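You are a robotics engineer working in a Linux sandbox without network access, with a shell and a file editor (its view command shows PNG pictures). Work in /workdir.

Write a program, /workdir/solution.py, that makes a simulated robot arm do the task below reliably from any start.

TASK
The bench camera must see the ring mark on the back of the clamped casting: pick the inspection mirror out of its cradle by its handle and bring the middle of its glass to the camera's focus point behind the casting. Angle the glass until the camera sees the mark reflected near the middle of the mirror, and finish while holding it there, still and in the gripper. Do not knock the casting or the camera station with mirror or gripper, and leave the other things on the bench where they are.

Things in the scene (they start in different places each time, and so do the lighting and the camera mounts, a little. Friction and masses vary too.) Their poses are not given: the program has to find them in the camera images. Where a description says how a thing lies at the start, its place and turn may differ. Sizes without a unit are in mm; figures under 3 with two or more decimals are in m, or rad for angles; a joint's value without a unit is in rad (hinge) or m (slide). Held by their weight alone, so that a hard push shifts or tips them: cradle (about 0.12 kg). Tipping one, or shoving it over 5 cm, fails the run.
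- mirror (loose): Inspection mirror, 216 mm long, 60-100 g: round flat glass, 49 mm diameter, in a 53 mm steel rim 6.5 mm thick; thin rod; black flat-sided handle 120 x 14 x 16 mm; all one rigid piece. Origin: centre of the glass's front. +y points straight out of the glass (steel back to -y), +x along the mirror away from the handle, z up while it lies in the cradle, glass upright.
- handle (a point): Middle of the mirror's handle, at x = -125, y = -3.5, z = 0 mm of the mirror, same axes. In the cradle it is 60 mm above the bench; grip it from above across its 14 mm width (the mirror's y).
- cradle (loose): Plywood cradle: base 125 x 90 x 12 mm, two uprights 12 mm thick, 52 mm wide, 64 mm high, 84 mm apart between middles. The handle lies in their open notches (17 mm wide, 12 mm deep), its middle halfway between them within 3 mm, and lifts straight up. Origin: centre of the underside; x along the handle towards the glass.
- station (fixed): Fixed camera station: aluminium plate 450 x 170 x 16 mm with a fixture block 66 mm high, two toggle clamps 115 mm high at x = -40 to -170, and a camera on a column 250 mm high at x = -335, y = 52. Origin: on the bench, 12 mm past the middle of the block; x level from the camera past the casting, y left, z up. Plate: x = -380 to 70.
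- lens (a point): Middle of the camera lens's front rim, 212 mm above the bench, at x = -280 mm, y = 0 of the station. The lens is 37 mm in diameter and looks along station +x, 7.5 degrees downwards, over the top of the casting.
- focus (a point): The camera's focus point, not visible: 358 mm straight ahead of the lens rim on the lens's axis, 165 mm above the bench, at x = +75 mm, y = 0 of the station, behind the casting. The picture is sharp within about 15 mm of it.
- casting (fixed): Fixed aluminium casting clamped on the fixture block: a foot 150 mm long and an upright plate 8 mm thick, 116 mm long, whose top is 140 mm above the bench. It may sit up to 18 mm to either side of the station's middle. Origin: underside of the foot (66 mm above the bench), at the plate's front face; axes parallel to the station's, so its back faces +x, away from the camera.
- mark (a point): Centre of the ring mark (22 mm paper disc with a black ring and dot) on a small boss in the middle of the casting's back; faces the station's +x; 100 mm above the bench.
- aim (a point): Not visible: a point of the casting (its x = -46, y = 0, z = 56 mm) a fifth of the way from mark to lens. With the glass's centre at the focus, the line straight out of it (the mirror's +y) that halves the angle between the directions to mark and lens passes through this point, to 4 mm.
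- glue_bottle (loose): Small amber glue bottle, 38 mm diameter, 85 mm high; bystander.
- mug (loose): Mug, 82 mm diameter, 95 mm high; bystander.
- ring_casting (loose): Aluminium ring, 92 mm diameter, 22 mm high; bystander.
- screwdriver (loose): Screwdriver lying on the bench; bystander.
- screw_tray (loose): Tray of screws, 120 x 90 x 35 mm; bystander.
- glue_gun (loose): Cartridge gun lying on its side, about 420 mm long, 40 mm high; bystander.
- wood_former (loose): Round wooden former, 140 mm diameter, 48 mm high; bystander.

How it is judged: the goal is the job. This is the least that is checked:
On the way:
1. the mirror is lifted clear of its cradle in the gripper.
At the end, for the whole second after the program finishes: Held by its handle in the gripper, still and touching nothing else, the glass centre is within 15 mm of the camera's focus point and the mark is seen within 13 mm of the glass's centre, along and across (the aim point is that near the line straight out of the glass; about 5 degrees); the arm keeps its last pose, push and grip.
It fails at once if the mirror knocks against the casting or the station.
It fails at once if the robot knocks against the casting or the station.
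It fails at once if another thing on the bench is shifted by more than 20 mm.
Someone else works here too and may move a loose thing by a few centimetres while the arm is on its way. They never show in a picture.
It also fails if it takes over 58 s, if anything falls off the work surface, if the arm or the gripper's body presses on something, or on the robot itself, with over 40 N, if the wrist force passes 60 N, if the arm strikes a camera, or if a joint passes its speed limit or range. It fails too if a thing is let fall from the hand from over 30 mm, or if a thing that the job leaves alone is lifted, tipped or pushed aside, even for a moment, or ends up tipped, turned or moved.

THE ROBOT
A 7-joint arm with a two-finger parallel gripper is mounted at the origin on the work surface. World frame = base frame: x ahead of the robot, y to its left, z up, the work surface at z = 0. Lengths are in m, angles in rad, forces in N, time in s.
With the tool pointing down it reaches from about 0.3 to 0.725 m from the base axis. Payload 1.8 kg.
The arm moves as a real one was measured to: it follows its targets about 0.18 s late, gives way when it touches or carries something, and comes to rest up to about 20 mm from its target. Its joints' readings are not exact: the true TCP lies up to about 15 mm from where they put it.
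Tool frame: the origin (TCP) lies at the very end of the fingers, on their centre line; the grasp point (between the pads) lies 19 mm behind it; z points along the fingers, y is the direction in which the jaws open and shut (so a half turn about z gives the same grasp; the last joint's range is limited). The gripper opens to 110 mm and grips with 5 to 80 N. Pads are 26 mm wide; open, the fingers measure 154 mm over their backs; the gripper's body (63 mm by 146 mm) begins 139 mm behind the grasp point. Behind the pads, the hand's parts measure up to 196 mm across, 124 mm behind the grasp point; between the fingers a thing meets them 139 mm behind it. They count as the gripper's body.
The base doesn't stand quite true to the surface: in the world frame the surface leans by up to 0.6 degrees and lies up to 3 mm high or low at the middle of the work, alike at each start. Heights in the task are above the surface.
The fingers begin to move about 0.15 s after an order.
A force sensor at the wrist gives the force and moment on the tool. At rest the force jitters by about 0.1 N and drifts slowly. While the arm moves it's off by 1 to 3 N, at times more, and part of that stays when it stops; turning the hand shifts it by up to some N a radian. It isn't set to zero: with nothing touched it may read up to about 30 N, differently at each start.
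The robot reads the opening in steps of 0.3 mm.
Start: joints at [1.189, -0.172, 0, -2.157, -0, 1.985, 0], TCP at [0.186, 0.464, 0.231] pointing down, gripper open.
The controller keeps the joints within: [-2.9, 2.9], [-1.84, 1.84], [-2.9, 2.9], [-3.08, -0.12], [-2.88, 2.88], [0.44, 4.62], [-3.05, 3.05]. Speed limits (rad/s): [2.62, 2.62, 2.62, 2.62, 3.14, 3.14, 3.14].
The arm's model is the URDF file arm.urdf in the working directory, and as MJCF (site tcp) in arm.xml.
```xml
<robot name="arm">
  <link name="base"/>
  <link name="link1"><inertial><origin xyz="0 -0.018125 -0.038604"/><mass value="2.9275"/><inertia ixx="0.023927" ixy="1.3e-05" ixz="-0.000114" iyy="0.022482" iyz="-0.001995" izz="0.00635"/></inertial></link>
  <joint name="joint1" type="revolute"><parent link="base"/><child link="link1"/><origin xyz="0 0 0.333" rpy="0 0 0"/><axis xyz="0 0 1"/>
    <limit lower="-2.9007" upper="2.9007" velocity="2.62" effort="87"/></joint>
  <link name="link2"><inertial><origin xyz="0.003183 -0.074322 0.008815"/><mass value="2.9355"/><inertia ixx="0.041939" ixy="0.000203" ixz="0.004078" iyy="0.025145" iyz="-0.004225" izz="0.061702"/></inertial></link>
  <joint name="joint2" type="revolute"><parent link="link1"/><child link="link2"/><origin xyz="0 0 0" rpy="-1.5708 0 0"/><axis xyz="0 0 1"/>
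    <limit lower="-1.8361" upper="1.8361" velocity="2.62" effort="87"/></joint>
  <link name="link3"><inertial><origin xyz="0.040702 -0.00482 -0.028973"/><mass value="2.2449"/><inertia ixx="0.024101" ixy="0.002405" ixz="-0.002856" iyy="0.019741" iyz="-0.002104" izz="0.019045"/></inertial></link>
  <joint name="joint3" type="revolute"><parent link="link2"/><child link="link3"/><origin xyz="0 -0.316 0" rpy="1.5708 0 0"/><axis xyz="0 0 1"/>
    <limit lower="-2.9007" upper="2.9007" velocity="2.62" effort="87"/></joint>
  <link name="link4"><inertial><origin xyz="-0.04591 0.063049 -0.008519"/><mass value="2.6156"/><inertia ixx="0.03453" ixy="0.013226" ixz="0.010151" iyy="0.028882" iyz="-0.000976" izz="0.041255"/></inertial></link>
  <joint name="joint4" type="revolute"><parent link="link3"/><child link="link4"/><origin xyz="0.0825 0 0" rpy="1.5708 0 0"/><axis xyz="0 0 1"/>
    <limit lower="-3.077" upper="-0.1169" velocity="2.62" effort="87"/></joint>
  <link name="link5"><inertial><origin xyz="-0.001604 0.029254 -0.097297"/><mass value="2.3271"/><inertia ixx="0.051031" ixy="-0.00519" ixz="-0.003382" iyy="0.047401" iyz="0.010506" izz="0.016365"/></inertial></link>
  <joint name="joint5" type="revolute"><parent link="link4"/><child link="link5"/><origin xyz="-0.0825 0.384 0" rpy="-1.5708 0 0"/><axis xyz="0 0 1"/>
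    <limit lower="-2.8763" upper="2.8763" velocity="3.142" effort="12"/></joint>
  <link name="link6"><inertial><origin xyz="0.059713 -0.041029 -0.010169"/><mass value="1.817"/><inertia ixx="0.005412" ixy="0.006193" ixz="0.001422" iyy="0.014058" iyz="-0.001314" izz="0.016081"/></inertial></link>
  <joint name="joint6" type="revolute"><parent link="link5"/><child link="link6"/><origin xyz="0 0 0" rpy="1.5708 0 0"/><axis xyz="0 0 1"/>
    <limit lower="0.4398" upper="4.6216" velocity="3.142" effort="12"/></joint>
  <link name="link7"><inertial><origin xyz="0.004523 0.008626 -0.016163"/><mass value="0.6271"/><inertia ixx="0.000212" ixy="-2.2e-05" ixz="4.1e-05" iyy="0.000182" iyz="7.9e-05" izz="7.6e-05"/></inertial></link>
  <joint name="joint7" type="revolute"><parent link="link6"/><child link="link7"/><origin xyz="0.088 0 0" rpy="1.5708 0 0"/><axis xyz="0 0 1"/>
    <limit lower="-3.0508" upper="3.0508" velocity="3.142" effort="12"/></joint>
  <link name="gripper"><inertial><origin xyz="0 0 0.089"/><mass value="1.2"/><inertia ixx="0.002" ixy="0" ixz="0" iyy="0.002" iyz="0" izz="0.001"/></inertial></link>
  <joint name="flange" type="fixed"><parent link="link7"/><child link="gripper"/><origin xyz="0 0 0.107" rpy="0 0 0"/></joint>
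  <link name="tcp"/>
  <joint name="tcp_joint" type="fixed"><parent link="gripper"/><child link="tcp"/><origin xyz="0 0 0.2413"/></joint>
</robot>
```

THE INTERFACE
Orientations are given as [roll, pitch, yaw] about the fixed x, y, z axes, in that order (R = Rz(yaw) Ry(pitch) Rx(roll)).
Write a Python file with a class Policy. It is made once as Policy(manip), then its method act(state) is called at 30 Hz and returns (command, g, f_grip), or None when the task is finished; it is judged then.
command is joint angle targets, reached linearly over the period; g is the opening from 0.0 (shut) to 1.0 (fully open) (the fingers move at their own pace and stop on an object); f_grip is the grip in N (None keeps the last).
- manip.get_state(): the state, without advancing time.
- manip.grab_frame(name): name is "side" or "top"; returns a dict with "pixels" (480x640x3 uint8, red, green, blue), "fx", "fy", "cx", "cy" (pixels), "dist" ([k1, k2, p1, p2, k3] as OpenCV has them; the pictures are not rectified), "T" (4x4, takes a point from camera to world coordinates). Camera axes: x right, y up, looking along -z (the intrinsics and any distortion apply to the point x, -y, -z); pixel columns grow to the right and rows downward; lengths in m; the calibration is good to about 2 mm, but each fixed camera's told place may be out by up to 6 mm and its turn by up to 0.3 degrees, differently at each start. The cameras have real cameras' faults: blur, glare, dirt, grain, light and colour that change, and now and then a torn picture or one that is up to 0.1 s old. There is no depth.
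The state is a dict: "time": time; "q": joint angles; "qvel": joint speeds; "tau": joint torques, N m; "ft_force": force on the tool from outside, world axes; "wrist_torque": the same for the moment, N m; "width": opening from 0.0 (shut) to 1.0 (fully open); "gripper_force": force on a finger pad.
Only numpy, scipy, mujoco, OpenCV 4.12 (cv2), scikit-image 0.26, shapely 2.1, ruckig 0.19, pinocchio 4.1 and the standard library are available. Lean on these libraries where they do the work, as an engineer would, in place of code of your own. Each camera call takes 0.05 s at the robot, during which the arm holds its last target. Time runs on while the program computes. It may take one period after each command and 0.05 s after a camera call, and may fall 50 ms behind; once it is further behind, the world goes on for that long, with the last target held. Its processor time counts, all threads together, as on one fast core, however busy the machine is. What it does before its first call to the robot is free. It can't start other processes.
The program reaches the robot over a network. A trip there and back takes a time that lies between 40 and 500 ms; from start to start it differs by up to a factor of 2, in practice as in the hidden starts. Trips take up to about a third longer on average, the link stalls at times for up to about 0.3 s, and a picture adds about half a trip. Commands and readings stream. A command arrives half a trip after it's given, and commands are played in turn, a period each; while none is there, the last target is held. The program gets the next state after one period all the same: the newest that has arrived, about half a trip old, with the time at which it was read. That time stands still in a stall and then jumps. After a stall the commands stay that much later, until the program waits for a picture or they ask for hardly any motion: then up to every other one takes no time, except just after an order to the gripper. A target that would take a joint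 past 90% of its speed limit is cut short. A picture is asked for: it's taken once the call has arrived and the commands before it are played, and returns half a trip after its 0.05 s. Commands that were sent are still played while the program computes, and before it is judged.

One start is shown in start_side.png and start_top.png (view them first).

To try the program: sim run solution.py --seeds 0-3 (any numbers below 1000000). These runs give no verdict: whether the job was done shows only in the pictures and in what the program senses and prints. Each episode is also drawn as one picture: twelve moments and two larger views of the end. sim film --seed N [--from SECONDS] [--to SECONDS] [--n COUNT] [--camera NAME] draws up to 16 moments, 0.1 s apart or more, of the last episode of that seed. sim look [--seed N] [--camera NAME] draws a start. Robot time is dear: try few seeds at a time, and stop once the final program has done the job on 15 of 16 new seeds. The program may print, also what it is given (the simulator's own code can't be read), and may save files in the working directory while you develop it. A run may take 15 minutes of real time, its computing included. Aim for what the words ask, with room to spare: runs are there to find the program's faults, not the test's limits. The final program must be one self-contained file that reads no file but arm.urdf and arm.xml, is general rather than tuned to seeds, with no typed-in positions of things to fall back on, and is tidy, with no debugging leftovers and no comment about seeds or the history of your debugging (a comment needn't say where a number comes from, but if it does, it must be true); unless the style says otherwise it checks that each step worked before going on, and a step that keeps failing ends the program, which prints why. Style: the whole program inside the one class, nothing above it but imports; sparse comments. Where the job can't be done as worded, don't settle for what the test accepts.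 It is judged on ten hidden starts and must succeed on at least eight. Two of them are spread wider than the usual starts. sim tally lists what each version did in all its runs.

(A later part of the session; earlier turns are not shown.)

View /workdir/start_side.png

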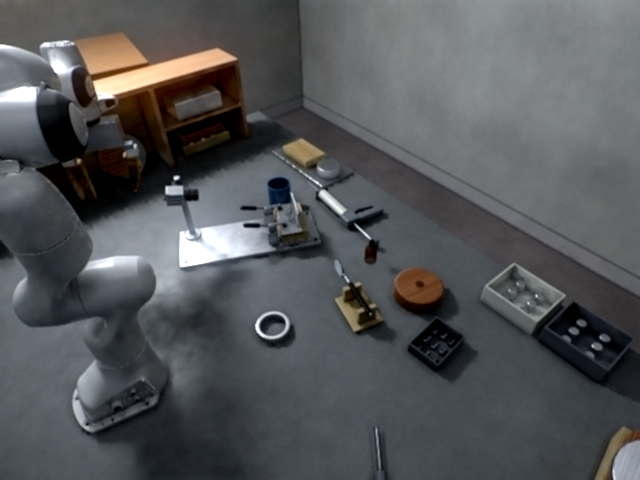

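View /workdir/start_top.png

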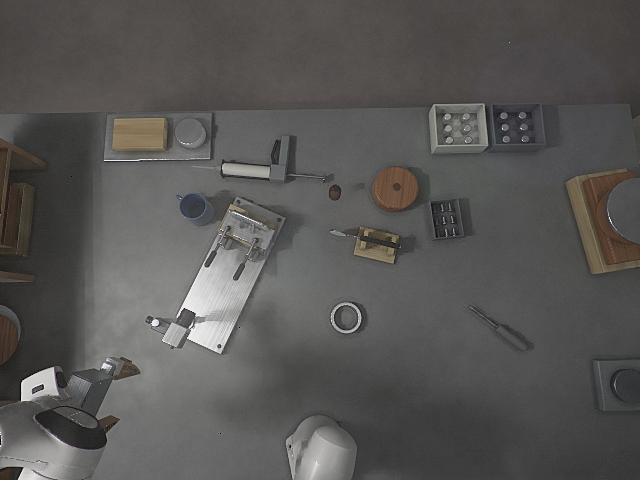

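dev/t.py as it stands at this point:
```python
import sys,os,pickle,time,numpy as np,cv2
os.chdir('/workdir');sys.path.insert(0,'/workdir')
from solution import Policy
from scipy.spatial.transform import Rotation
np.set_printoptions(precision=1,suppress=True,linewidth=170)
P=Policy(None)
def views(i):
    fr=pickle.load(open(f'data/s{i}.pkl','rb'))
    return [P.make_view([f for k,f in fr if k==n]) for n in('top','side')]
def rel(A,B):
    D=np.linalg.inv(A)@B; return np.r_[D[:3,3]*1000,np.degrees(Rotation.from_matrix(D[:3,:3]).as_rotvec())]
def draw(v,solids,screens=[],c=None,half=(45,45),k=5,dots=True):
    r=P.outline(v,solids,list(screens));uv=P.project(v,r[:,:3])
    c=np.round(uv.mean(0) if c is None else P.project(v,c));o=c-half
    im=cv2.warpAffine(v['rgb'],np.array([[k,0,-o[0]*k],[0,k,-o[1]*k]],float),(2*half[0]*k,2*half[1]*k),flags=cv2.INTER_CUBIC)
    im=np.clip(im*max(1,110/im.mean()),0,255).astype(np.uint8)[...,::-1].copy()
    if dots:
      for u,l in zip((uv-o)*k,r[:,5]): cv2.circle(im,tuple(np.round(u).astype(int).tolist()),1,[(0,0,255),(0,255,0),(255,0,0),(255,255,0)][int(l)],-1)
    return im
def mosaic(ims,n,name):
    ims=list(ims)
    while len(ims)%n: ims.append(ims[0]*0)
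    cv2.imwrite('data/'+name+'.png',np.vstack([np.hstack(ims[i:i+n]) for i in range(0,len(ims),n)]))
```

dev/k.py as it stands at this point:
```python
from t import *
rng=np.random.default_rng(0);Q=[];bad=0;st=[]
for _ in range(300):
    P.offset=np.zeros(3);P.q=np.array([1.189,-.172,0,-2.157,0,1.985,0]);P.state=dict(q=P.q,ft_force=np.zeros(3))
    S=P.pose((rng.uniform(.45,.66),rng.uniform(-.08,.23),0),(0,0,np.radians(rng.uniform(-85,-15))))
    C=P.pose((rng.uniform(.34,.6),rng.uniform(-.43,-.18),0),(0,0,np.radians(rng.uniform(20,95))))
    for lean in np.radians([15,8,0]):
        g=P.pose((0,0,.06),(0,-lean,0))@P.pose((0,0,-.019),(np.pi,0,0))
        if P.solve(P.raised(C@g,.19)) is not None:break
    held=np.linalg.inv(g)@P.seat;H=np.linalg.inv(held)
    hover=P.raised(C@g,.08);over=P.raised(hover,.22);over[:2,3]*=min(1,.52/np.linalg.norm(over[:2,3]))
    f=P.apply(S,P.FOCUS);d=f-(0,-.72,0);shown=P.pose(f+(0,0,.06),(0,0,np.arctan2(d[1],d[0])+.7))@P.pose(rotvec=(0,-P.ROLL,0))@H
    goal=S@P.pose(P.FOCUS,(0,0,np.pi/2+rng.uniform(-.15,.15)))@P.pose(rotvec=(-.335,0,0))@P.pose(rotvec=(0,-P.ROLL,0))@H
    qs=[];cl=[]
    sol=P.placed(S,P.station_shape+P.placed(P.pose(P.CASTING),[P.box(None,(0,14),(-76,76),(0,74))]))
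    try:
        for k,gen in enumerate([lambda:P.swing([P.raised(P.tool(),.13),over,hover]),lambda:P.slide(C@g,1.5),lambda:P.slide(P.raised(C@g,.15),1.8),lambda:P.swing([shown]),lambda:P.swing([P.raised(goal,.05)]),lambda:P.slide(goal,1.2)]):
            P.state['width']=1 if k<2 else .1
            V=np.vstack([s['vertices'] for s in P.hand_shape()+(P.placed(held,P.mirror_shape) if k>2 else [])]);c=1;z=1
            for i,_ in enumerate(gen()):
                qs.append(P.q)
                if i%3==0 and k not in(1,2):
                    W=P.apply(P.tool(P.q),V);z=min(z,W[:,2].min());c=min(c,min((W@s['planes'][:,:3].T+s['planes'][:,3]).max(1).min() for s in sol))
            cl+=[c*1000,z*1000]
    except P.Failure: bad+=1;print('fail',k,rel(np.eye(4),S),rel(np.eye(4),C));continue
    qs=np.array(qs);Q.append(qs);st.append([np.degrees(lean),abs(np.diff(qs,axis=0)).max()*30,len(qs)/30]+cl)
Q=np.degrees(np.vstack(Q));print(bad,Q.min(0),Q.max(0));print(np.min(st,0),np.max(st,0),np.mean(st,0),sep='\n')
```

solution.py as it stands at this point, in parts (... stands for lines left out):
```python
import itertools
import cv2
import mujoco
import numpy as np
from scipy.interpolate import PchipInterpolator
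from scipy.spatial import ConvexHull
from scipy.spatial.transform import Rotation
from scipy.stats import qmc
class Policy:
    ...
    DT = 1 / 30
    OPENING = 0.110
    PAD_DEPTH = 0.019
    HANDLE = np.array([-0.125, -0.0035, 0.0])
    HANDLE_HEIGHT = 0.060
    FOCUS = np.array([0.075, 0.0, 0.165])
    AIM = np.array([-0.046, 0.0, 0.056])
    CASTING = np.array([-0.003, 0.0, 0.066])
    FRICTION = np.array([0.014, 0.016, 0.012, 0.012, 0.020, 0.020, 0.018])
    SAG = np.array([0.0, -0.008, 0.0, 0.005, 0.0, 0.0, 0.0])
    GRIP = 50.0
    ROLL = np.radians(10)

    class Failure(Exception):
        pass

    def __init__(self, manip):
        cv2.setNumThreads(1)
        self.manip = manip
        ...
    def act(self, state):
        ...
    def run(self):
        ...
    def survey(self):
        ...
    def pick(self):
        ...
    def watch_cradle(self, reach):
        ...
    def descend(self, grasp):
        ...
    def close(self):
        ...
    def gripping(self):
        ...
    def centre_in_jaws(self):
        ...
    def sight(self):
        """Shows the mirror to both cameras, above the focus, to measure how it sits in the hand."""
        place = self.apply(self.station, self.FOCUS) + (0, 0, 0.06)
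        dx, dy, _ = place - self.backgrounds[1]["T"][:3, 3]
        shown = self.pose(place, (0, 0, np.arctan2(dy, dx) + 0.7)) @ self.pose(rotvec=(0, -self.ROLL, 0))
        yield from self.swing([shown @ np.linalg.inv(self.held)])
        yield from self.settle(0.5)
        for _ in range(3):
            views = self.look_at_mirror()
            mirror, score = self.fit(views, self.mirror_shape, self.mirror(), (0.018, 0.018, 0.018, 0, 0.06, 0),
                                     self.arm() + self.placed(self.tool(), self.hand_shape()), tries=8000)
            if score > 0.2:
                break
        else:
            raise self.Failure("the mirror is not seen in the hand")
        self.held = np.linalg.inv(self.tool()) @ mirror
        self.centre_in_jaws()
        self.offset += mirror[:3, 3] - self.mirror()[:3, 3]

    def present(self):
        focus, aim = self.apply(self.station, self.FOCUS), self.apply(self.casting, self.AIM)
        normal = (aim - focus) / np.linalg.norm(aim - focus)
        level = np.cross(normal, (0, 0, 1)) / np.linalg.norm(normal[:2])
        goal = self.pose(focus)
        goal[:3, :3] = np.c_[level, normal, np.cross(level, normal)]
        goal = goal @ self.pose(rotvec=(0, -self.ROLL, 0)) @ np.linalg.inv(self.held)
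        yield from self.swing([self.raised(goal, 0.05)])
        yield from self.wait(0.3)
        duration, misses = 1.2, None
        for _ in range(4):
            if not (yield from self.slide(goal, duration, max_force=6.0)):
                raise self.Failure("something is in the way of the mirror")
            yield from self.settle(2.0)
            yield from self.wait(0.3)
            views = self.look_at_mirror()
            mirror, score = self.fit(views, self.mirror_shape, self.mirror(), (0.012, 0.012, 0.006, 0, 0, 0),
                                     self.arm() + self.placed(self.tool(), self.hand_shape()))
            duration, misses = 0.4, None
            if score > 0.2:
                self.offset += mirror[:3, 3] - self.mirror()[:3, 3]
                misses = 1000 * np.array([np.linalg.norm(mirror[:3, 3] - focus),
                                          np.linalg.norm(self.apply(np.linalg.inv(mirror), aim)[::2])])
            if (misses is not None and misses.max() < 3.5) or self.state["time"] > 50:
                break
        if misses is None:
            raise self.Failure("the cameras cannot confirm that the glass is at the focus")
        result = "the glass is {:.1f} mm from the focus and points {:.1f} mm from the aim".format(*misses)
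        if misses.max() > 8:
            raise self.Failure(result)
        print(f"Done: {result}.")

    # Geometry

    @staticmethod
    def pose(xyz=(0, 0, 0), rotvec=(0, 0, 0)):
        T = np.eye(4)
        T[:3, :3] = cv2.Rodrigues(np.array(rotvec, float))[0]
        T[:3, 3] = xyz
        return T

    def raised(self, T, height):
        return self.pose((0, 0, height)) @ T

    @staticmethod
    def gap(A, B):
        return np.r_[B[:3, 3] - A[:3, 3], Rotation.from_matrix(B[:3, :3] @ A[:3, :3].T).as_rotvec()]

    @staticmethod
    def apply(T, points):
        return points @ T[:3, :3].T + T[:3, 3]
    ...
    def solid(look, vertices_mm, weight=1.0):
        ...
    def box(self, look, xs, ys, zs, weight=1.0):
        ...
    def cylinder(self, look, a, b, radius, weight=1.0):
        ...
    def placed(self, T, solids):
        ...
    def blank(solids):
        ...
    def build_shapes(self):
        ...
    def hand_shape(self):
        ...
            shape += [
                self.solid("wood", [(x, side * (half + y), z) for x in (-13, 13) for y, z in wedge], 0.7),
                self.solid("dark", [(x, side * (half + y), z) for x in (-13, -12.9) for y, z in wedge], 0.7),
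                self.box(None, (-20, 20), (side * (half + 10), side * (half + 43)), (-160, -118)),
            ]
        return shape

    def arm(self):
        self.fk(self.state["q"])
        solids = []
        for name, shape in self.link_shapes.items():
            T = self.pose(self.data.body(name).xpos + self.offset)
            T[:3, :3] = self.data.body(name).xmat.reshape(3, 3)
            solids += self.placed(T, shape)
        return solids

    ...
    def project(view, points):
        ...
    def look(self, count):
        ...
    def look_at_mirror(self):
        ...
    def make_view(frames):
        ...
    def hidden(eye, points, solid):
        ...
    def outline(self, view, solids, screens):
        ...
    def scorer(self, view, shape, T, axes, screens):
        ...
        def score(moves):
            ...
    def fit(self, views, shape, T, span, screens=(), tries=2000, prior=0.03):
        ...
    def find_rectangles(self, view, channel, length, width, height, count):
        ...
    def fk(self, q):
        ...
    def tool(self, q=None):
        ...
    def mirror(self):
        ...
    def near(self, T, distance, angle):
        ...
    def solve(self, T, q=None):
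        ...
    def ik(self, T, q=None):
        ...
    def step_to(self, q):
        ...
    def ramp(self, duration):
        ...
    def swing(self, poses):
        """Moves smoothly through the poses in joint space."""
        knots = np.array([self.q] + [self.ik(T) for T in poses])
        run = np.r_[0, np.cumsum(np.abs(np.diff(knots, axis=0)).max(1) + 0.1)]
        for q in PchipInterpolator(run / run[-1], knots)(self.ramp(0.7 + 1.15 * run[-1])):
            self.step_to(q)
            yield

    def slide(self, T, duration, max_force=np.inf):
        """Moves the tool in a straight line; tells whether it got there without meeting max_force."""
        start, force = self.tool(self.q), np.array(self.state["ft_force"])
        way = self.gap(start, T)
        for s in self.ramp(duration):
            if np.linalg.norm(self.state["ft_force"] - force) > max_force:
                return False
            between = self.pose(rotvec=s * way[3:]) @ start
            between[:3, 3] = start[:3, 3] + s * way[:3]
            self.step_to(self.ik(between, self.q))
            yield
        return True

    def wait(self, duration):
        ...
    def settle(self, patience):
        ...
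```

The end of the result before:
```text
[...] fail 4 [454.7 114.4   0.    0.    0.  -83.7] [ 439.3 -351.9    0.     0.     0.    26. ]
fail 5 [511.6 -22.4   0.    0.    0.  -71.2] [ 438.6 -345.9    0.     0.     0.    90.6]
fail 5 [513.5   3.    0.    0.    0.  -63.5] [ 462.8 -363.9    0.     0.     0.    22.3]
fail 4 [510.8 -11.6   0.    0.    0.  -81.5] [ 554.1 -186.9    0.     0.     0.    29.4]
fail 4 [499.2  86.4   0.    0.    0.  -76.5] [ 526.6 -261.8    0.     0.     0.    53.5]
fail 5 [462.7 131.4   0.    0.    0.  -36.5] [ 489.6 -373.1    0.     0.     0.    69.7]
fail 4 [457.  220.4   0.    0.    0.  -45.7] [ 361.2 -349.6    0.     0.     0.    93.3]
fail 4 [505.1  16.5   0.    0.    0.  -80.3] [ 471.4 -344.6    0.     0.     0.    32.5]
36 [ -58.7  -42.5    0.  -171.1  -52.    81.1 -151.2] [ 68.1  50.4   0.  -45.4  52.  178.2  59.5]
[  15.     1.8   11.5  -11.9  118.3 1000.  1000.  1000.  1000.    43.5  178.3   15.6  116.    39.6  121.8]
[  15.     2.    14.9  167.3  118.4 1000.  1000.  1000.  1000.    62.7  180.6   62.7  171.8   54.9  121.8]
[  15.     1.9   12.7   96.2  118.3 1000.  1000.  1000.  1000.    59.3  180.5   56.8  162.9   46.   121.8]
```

```bash
cd /workdir; cat > dev/ed.py <<'E'
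def edit(path,*pairs):
    s=open(path).read()
    for a,b in pairs:
        assert s.count(a)==1,(s.count(a),a)
        s=s.replace(a,b)
    open(path,'w').write(s)
E
python - <<'E'
import sys;sys.path.insert(0,'dev')
from ed import edit
edit('solution.py',
('    ROLL = np.radians(10)\n',''),
('''        shown = self.pose(place, (0, 0, np.arctan2(dy, dx) + 0.7)) @ self.pose(rotvec=(0, -self.ROLL, 0))
        yield from self.swing([shown @ np.linalg.inv(self.held)])
''','''        shown = self.holding_pose(self.pose(place, (0, 0, np.arctan2(dy, dx) + 0.7)))
        yield from self.swing([self.between(self.tool(self.q), shown, s) for s in (0.33, 0.67, 1)])
'''),
('''    def present(self):
''','''    def holding_pose(self, glass):
        """The tool pose for that glass pose, rolled about the glass's normal to show the most to the top camera."""
        options = []
        for roll in np.radians(np.arange(10, -36, -5)):
            mirror = glass @ self.pose(rotvec=(0, -roll, 0))
            tool = mirror @ np.linalg.inv(self.held)
            q = self.solve(tool)
            if q is not None and q[3] > -2.88 and self.solve(self.raised(tool, 0.05), q) is not None:
                seen = self.outline(self.backgrounds[0], self.placed(mirror, self.mirror_shape[1:]),
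                                    self.arm(q) + self.placed(tool, self.hand_shape()))
                options.append((len(seen) + 40 * roll, tool))
        if not options:
            raise self.Failure("the focus is out of reach")
        return max(options, key=lambda option: option[0])[1]

    def present(self):
'''),
('''        goal = goal @ self.pose(rotvec=(0, -self.ROLL, 0)) @ np.linalg.inv(self.held)
        yield from self.swing([self.raised(goal, 0.05)])
''','''        goal = self.holding_pose(goal)
        yield from self.swing([self.between(self.tool(self.q), self.raised(goal, 0.05), s) for s in (0.33, 0.67, 1)])
'''),
('''    def arm(self):
        self.fk(self.state["q"])''','''    def arm(self, q=None):
        self.tool(q)'''),
('''        way = self.gap(start, T)
''',''),
('''            between = self.pose(rotvec=s * way[3:]) @ start
            between[:3, 3] = start[:3, 3] + s * way[:3]
            self.step_to(self.ik(between, self.q))''','''            self.step_to(self.ik(self.between(start, T, s), self.q))'''),
('''    @staticmethod
    def apply(''','''    def between(self, A, B, share):
        way = share * self.gap(A, B)
        T = self.pose(rotvec=way[3:]) @ A
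        T[:3, 3] = A[:3, 3] + way[:3]
        return T

    @staticmethod
    def apply('''),
(".max(1) + 0.1)]",".max(1) + 0.05)]"))
edit('dev/k.py',
("    held=np.linalg.inv(g)@P.seat;","    P.state['width']=.1;P.held=held=np.linalg.inv(g)@P.seat;"),
("rng=np","P.backgrounds=views(0);rng=np"),
("shown=P.pose(f","shown=P.holding_pose(P.pose(f"),(".7))@P.pose(rotvec=(0,-P.ROLL,0))@H",".7)))"),
("goal=S@","goal=P.holding_pose(S@"),("0,0))@P.pose(rotvec=(0,-P.ROLL,0))@H","0,0)));vis=len(P.outline(P.backgrounds[0],P.placed(goal@held,P.mirror_shape[1:]),P.arm(P.ik(goal))+P.placed(goal,P.hand_shape())))"),
("P.swing([shown])","P.swing([P.between(P.tool(P.q),shown,s) for s in(.33,.67,1)])"),
("P.swing([P.raised(goal,.05)])","P.swing([P.between(P.tool(P.q),P.raised(goal,.05),s) for s in(.33,.67,1)])"),
("len(qs)/30]+cl)","len(qs)/30,vis,np.degrees((goal@held)[2,0])]+cl)\n    if cl[0]<25 or vis<30: print(cl[0],vis,rel(np.eye(4),S))"))
E
cd dev; OMP_NUM_THREADS=1 python k.py
```

```text
Traceback (most recent call last):
  File "/workdir/dev/k.py", line 12, in <module>
    f=P.apply(S,P.FOCUS);d=f-(0,-.72,0);shown=P.holding_pose(P.pose(f+(0,0,.06),(0,0,np.arctan2(d[1],d[0])+.7)))
                                              ~~~~~~~~~~~~~~^^^^^^^^^^^^^^^^^^^^^^^^^^^^^^^^^^^^^^^^^^^^^^^^^^^^
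  File "/workdir/solution.py", line 193, in holding_pose
    raise self.Failure("the focus is out of reach")
solution.Policy.Failure: the focus is out of reach
```

```bash
cd /workdir; python - <<'E'
import sys;sys.path.insert(0,'dev')
from ed import edit
edit('solution.py',("self.FOCUS) + (0, 0, 0.06)\n","self.FOCUS) + (0, 0, 0.07)\n        place[:2] *= min(1, 0.66 / np.linalg.norm(place[:2]))\n"))
edit('dev/k.py',("f=P.apply(S,P.FOCUS);","f=P.apply(S,P.FOCUS);f[:2]*=min(1,.66/np.linalg.norm(f[:2]));"),("f+(0,0,.06)","f+(0,0,.07)"))
E
cd dev; OMP_NUM_THREADS=1 python k.py
```

```text
18.39242483229197 51 [549.2 202.9   0.    0.    0.  -31.4]
20.824377057224257 50 [465.3 -74.5   0.    0.    0.  -44.4]
23.774598605019925 51 [570.7 224.8   0.    0.    0.  -26.4]
-11.857697617814189 52 [491.1 221.3   0.    0.    0.  -38. ]
14.364749958358162 51 [542.2 228.5   0.    0.    0.  -24.9]
22.11395968116961 51 [536.4 197.2   0.    0.    0.  -24.8]
5.159272429195602 52 [486.3 175.3   0.    0.    0.  -37.3]
4.888220651260989 53 [464.8 181.    0.    0.    0.  -55.7]
-9.26646510883898 52 [495.2 183.    0.    0.    0.  -43. ]
-1.8573771290566754 52 [478.  178.2   0.    0.    0.  -36.9]
-0.5100934601567075 53 [452.1 163.    0.    0.    0.  -58.1]
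-1.8582439634119152 52 [483.2 228.8   0.    0.    0.  -34.4]
-11.859024204174979 52 [490.8 222.3   0.    0.    0.  -44.7]
2.5053124277627514 51 [517.3 203.1   0.    0.    0.  -43.1]
6.4317828642682375 51 [535.  205.8   0.    0.    0.  -36.9]
3.6487879103013765 51 [499.4 186.7   0.    0.    0.  -31.5]
-1.8590284677220403 52 [471.5 186.6   0.    0.    0.  -35. ]
-1.150096847437665 51 [496.8 201.6   0.    0.    0.  -30.3]
-0.16060396983463843 52 [506.6 228.5   0.    0.    0.  -44.5]
20.299136610949603 51 [561.1 216.6   0.    0.    0.  -28.5]
-0.5860403721275609 53 [457.  220.4   0.    0.    0.  -45.7]
0 [ -58.7  -46.6    0.  -165.   -52.    81.1 -151.2] [ 68.1  48.1   0.  -49.9  52.  178.2  59.5]
[  15.     1.9   11.5   46.    -9.4  -11.9  118.3 1000.  1000.  1000.  1000.    43.5  183.5   38.9  165.9   39.6  121.8]
[  15.     2.    14.8   54.     9.4  160.3  118.4 1000.  1000.  1000.  1000.    68.9  183.5   65.2  190.4   55.3  140.4]
[  15.     2.    12.9   49.9    6.7   94.1  118.3 1000.  1000.  1000.  1000.    63.9  183.5   55.5  174.6   46.4  125.7]
```

```bash
cd /workdir; cat solution.py dev/wrap.py > dev/logged.py; sim run dev/logged.py --seeds 0-2
cat > dev/show.py <<'E'
from t import *
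def vw(sh):
    o=[]
    for k in(0,1):
        v=P.make_view(sh['fr'][k::2]);v['rgb']=np.mean([f['pixels'] for f in sh['fr'][k::2]],0);o.append(v)
    o[1]['T']=sh['env']['side_fix']@o[1]['T'];P.__dict__.update(pickle.loads(pickle.dumps(sh['env'])));return o
if __name__=='__main__':
  A=[]
  for e in sys.argv[1:]:
    D=pickle.load(open(f'data/r_{e}.pkl','rb'))
    for sh in {s['name']:s for s in D['shots'][1:]}.values():
        for v in vw(sh):
            sol=sum([P.placed(f[2],f[0]) for f in sh['fits']],[]);m=sh['name'] in('sight','present')
            scr=P.arm()+(P.placed(P.tool(),P.hand_shape()) if m and len(sol)<6 else [])
            im=draw(v,sol,scr,c=P.apply(P.tool(),np.array([.06 if m else 0.01,0,-.03 if m else 0])),half=(60,60),k=4);cv2.putText(im,e+sh['name'],(5,20),0,.7,(0,255,255),2);A.append(im)
  mosaic(A[:16],4,'a')
  if A[16:]:mosaic(A[16:32],4,'b')
E
python dev/show.py $(ls data/r_*|sed 's/[^0-9]//g')
```

View /workdir/data/a.png

```text
seed 0: ran (42.7 s, 1.22 s of it while the program computed)
  peaks (forces smoothed over 0.04 s; joint_speed as a share of its limit): {'wrist_N': 3.53, 'joint_speed': 0.75}
  printed:
    survey 1.4 track [ 0. -0. -0. -0.  0. -0.] off [0. 0. 0.]
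        fit 2 [ 0.  15.3  0.   0.   0.  -0. ] 0.31
    pick 8.9 track [ 3.7  1.3 -2.7 -0.5  1.   2.9] off [0. 0. 0.]
        fit 7 [ 5.6 -5.4 -4.1 -0.  -0.  -0. ] 0.33
        fit 10 [-0.7 -0.1  0.   0.   0.  17.6] 0.49
    descend 13.5 track [ 3.2  0.8 -2.1 -2.1 -0.1  1.4] off [0.5 6.9 5.4]
        fit 7 [ 3.2 -0.1 -0.3 -0.   0.   0. ] 0.32
        fit 10 [ 0.4  0.5  0.   0.   0.  -6.7] 0.49
    sight 23.5 track [ 2.1  5.8 -3.8 -5.  -0.2 24.2] off [2.9 8.7 6.5]
        fit 3 [ 2.4 -0.7  2.   0.  -4.6  0. ] 0.49
    present 32.6 track [ 2.2 -1.1  0.7 -0.5 -6.2 -2.4] off [3.5 8.8 6.5]
        fit 3 [-4.9 -0.1 -5.   0.   0.   0. ] 0.34
    present 37.1 track [ 1.1 -0.  -1.3 -0.8  3.4 -0.5] off [-1.7  6.2  2.7]
        fit 3 [ 0.8  0.6 -2.4  0.   0.  -0. ] 0.33
    present 41.3 track [-0.3 -0.  -0.3 -0.4  4.9 -0.9] off [-1.3  6.   0.1]
        fit 3 [ 0.2  0.4 -1.2  0.   0.   0. ] 0.35
    Done: the glass is 2.3 mm from the focus and points 2.1 mm from the aim.
    id 4274
seed 1: ran (33.19 s, 1.07 s of it while the program computed)
  peaks (forces smoothed over 0.04 s; joint_speed as a share of its limit): {'wrist_N': 3.87, 'joint_speed': 0.75}
  printed:
    survey 1.2 track [ 0. -0. -0. -0. -0. -0.] off [0. 0. 0.]
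        fit 2 [ 0.  -3.5  0.   0.   0.   0. ] 0.37
    pick 8.2 track [ 3.6 -0.6 -1.5 -3.  -2.7  1.9] off [0. 0. 0.]
        fit 7 [ 12.7 -16.5  -7.3  -0.    0.    0. ] 0.35
        fit 10 [1.  0.  0.  0.  0.  5.7] 0.43
    descend 12.6 track [ 3.8 -4.5 -0.3 -7.6 -7.5 -2.1] off [-8.8 17.4 10.3]
        fit 7 [ 0.9 -1.9 -0.7 -0.  -0.  -0. ] 0.26
        fit 10 [-1.3 -0.8  0.   0.   0.   5. ] 0.37
    sight 19.6 track [ 1.2  4.9 -1.9 -1.3 -1.3 12.5] off [-10.1  19.   11.2]
        fit 3 [-3.9 -0.2  0.9  0.  13.2 -0. ] 0.33
    present 27.9 track [ 2.6  1.  -0.1  0.9 -0.3  0.8] off [-9.8 19.  11.2]
        fit 3 [-5.3 -3.  -1.8 -0.  -0.   0. ] 0.39
    present 31.7 track [ 0.2 -0.3 -0.  -1.  -1.2 -0.5] off [-12.6  13.5   9.6]
        fit 3 [ 0.6  0.8 -0.8  0.  -0.   0. ] 0.38
    Done: the glass is 1.2 mm from the focus and points 1.3 mm from the aim.
    id 3856
seed 2: ran (36.09 s, 1.12 s of it while the program computed)
  peaks (forces smoothed over 0.04 s; joint_speed as a share of its limit): {'wrist_N': 3.76, 'joint_speed': 0.76}
  printed:
    survey 1.4 track [-0. -0.  0.  0.  0. -0.] off [0. 0. 0.]
        fit 2 [0.  8.1 0.  0.  0.  0. ] 0.31
    pick 8.9 track [ 3.3 -0.9 -2.1 -2.7 -0.9 -0.1] off [0. 0. 0.]
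        fit 7 [10.9 -3.6  0.4 -0.  -0.  -0. ] 0.39
        fit 10 [-0.4 -0.3  0.   0.   0.   1.7] 0.53
    descend 13.5 track [ 0.  -2.4 -1.  -3.4 -2.   0.4] off [5.5 9.7 2.4]
        fit 7 [ 0.3  1.5 -0.4 -0.   0.   0. ] 0.33
        fit 10 [-0.5 -0.5  0.   0.   0.   3.8] 0.49
    sight 20.9 track [ 1.8  4.8 -1.6 -0.3 -1.7 11.8] off [6.6 8.7 2.8]
        fit 3 [ 0.9  1.8  3.  -0.  -0.  -0. ] 0.47
    present 30.0 track [ 1.6  0.2  0.9  0.4 -6.9  1.5] off [4.9 8.8 2.8]
        fit 3 [-7.  -6.3 -3.5 -0.  -0.  -0. ] 0.31
    present 34.6 track [ 1.5  0.2 -1.2  1.7  1.8 -0.4] off [-0.1  0.2  1. ]
        fit 3 [-0.3  0.3 -1.5  0.  -0.  -0. ] 0.33
    Done: the glass is 3.2 mm from the focus and points 2.9 mm from the aim.
    id 1446
seed 0 drawn, picture: /workdir/pics/film_15_0.png
seed 1 drawn, picture: /workdir/pics/film_15_1.png
seed 2 drawn, picture: /workdir/pics/film_15_2.png
3 run
```

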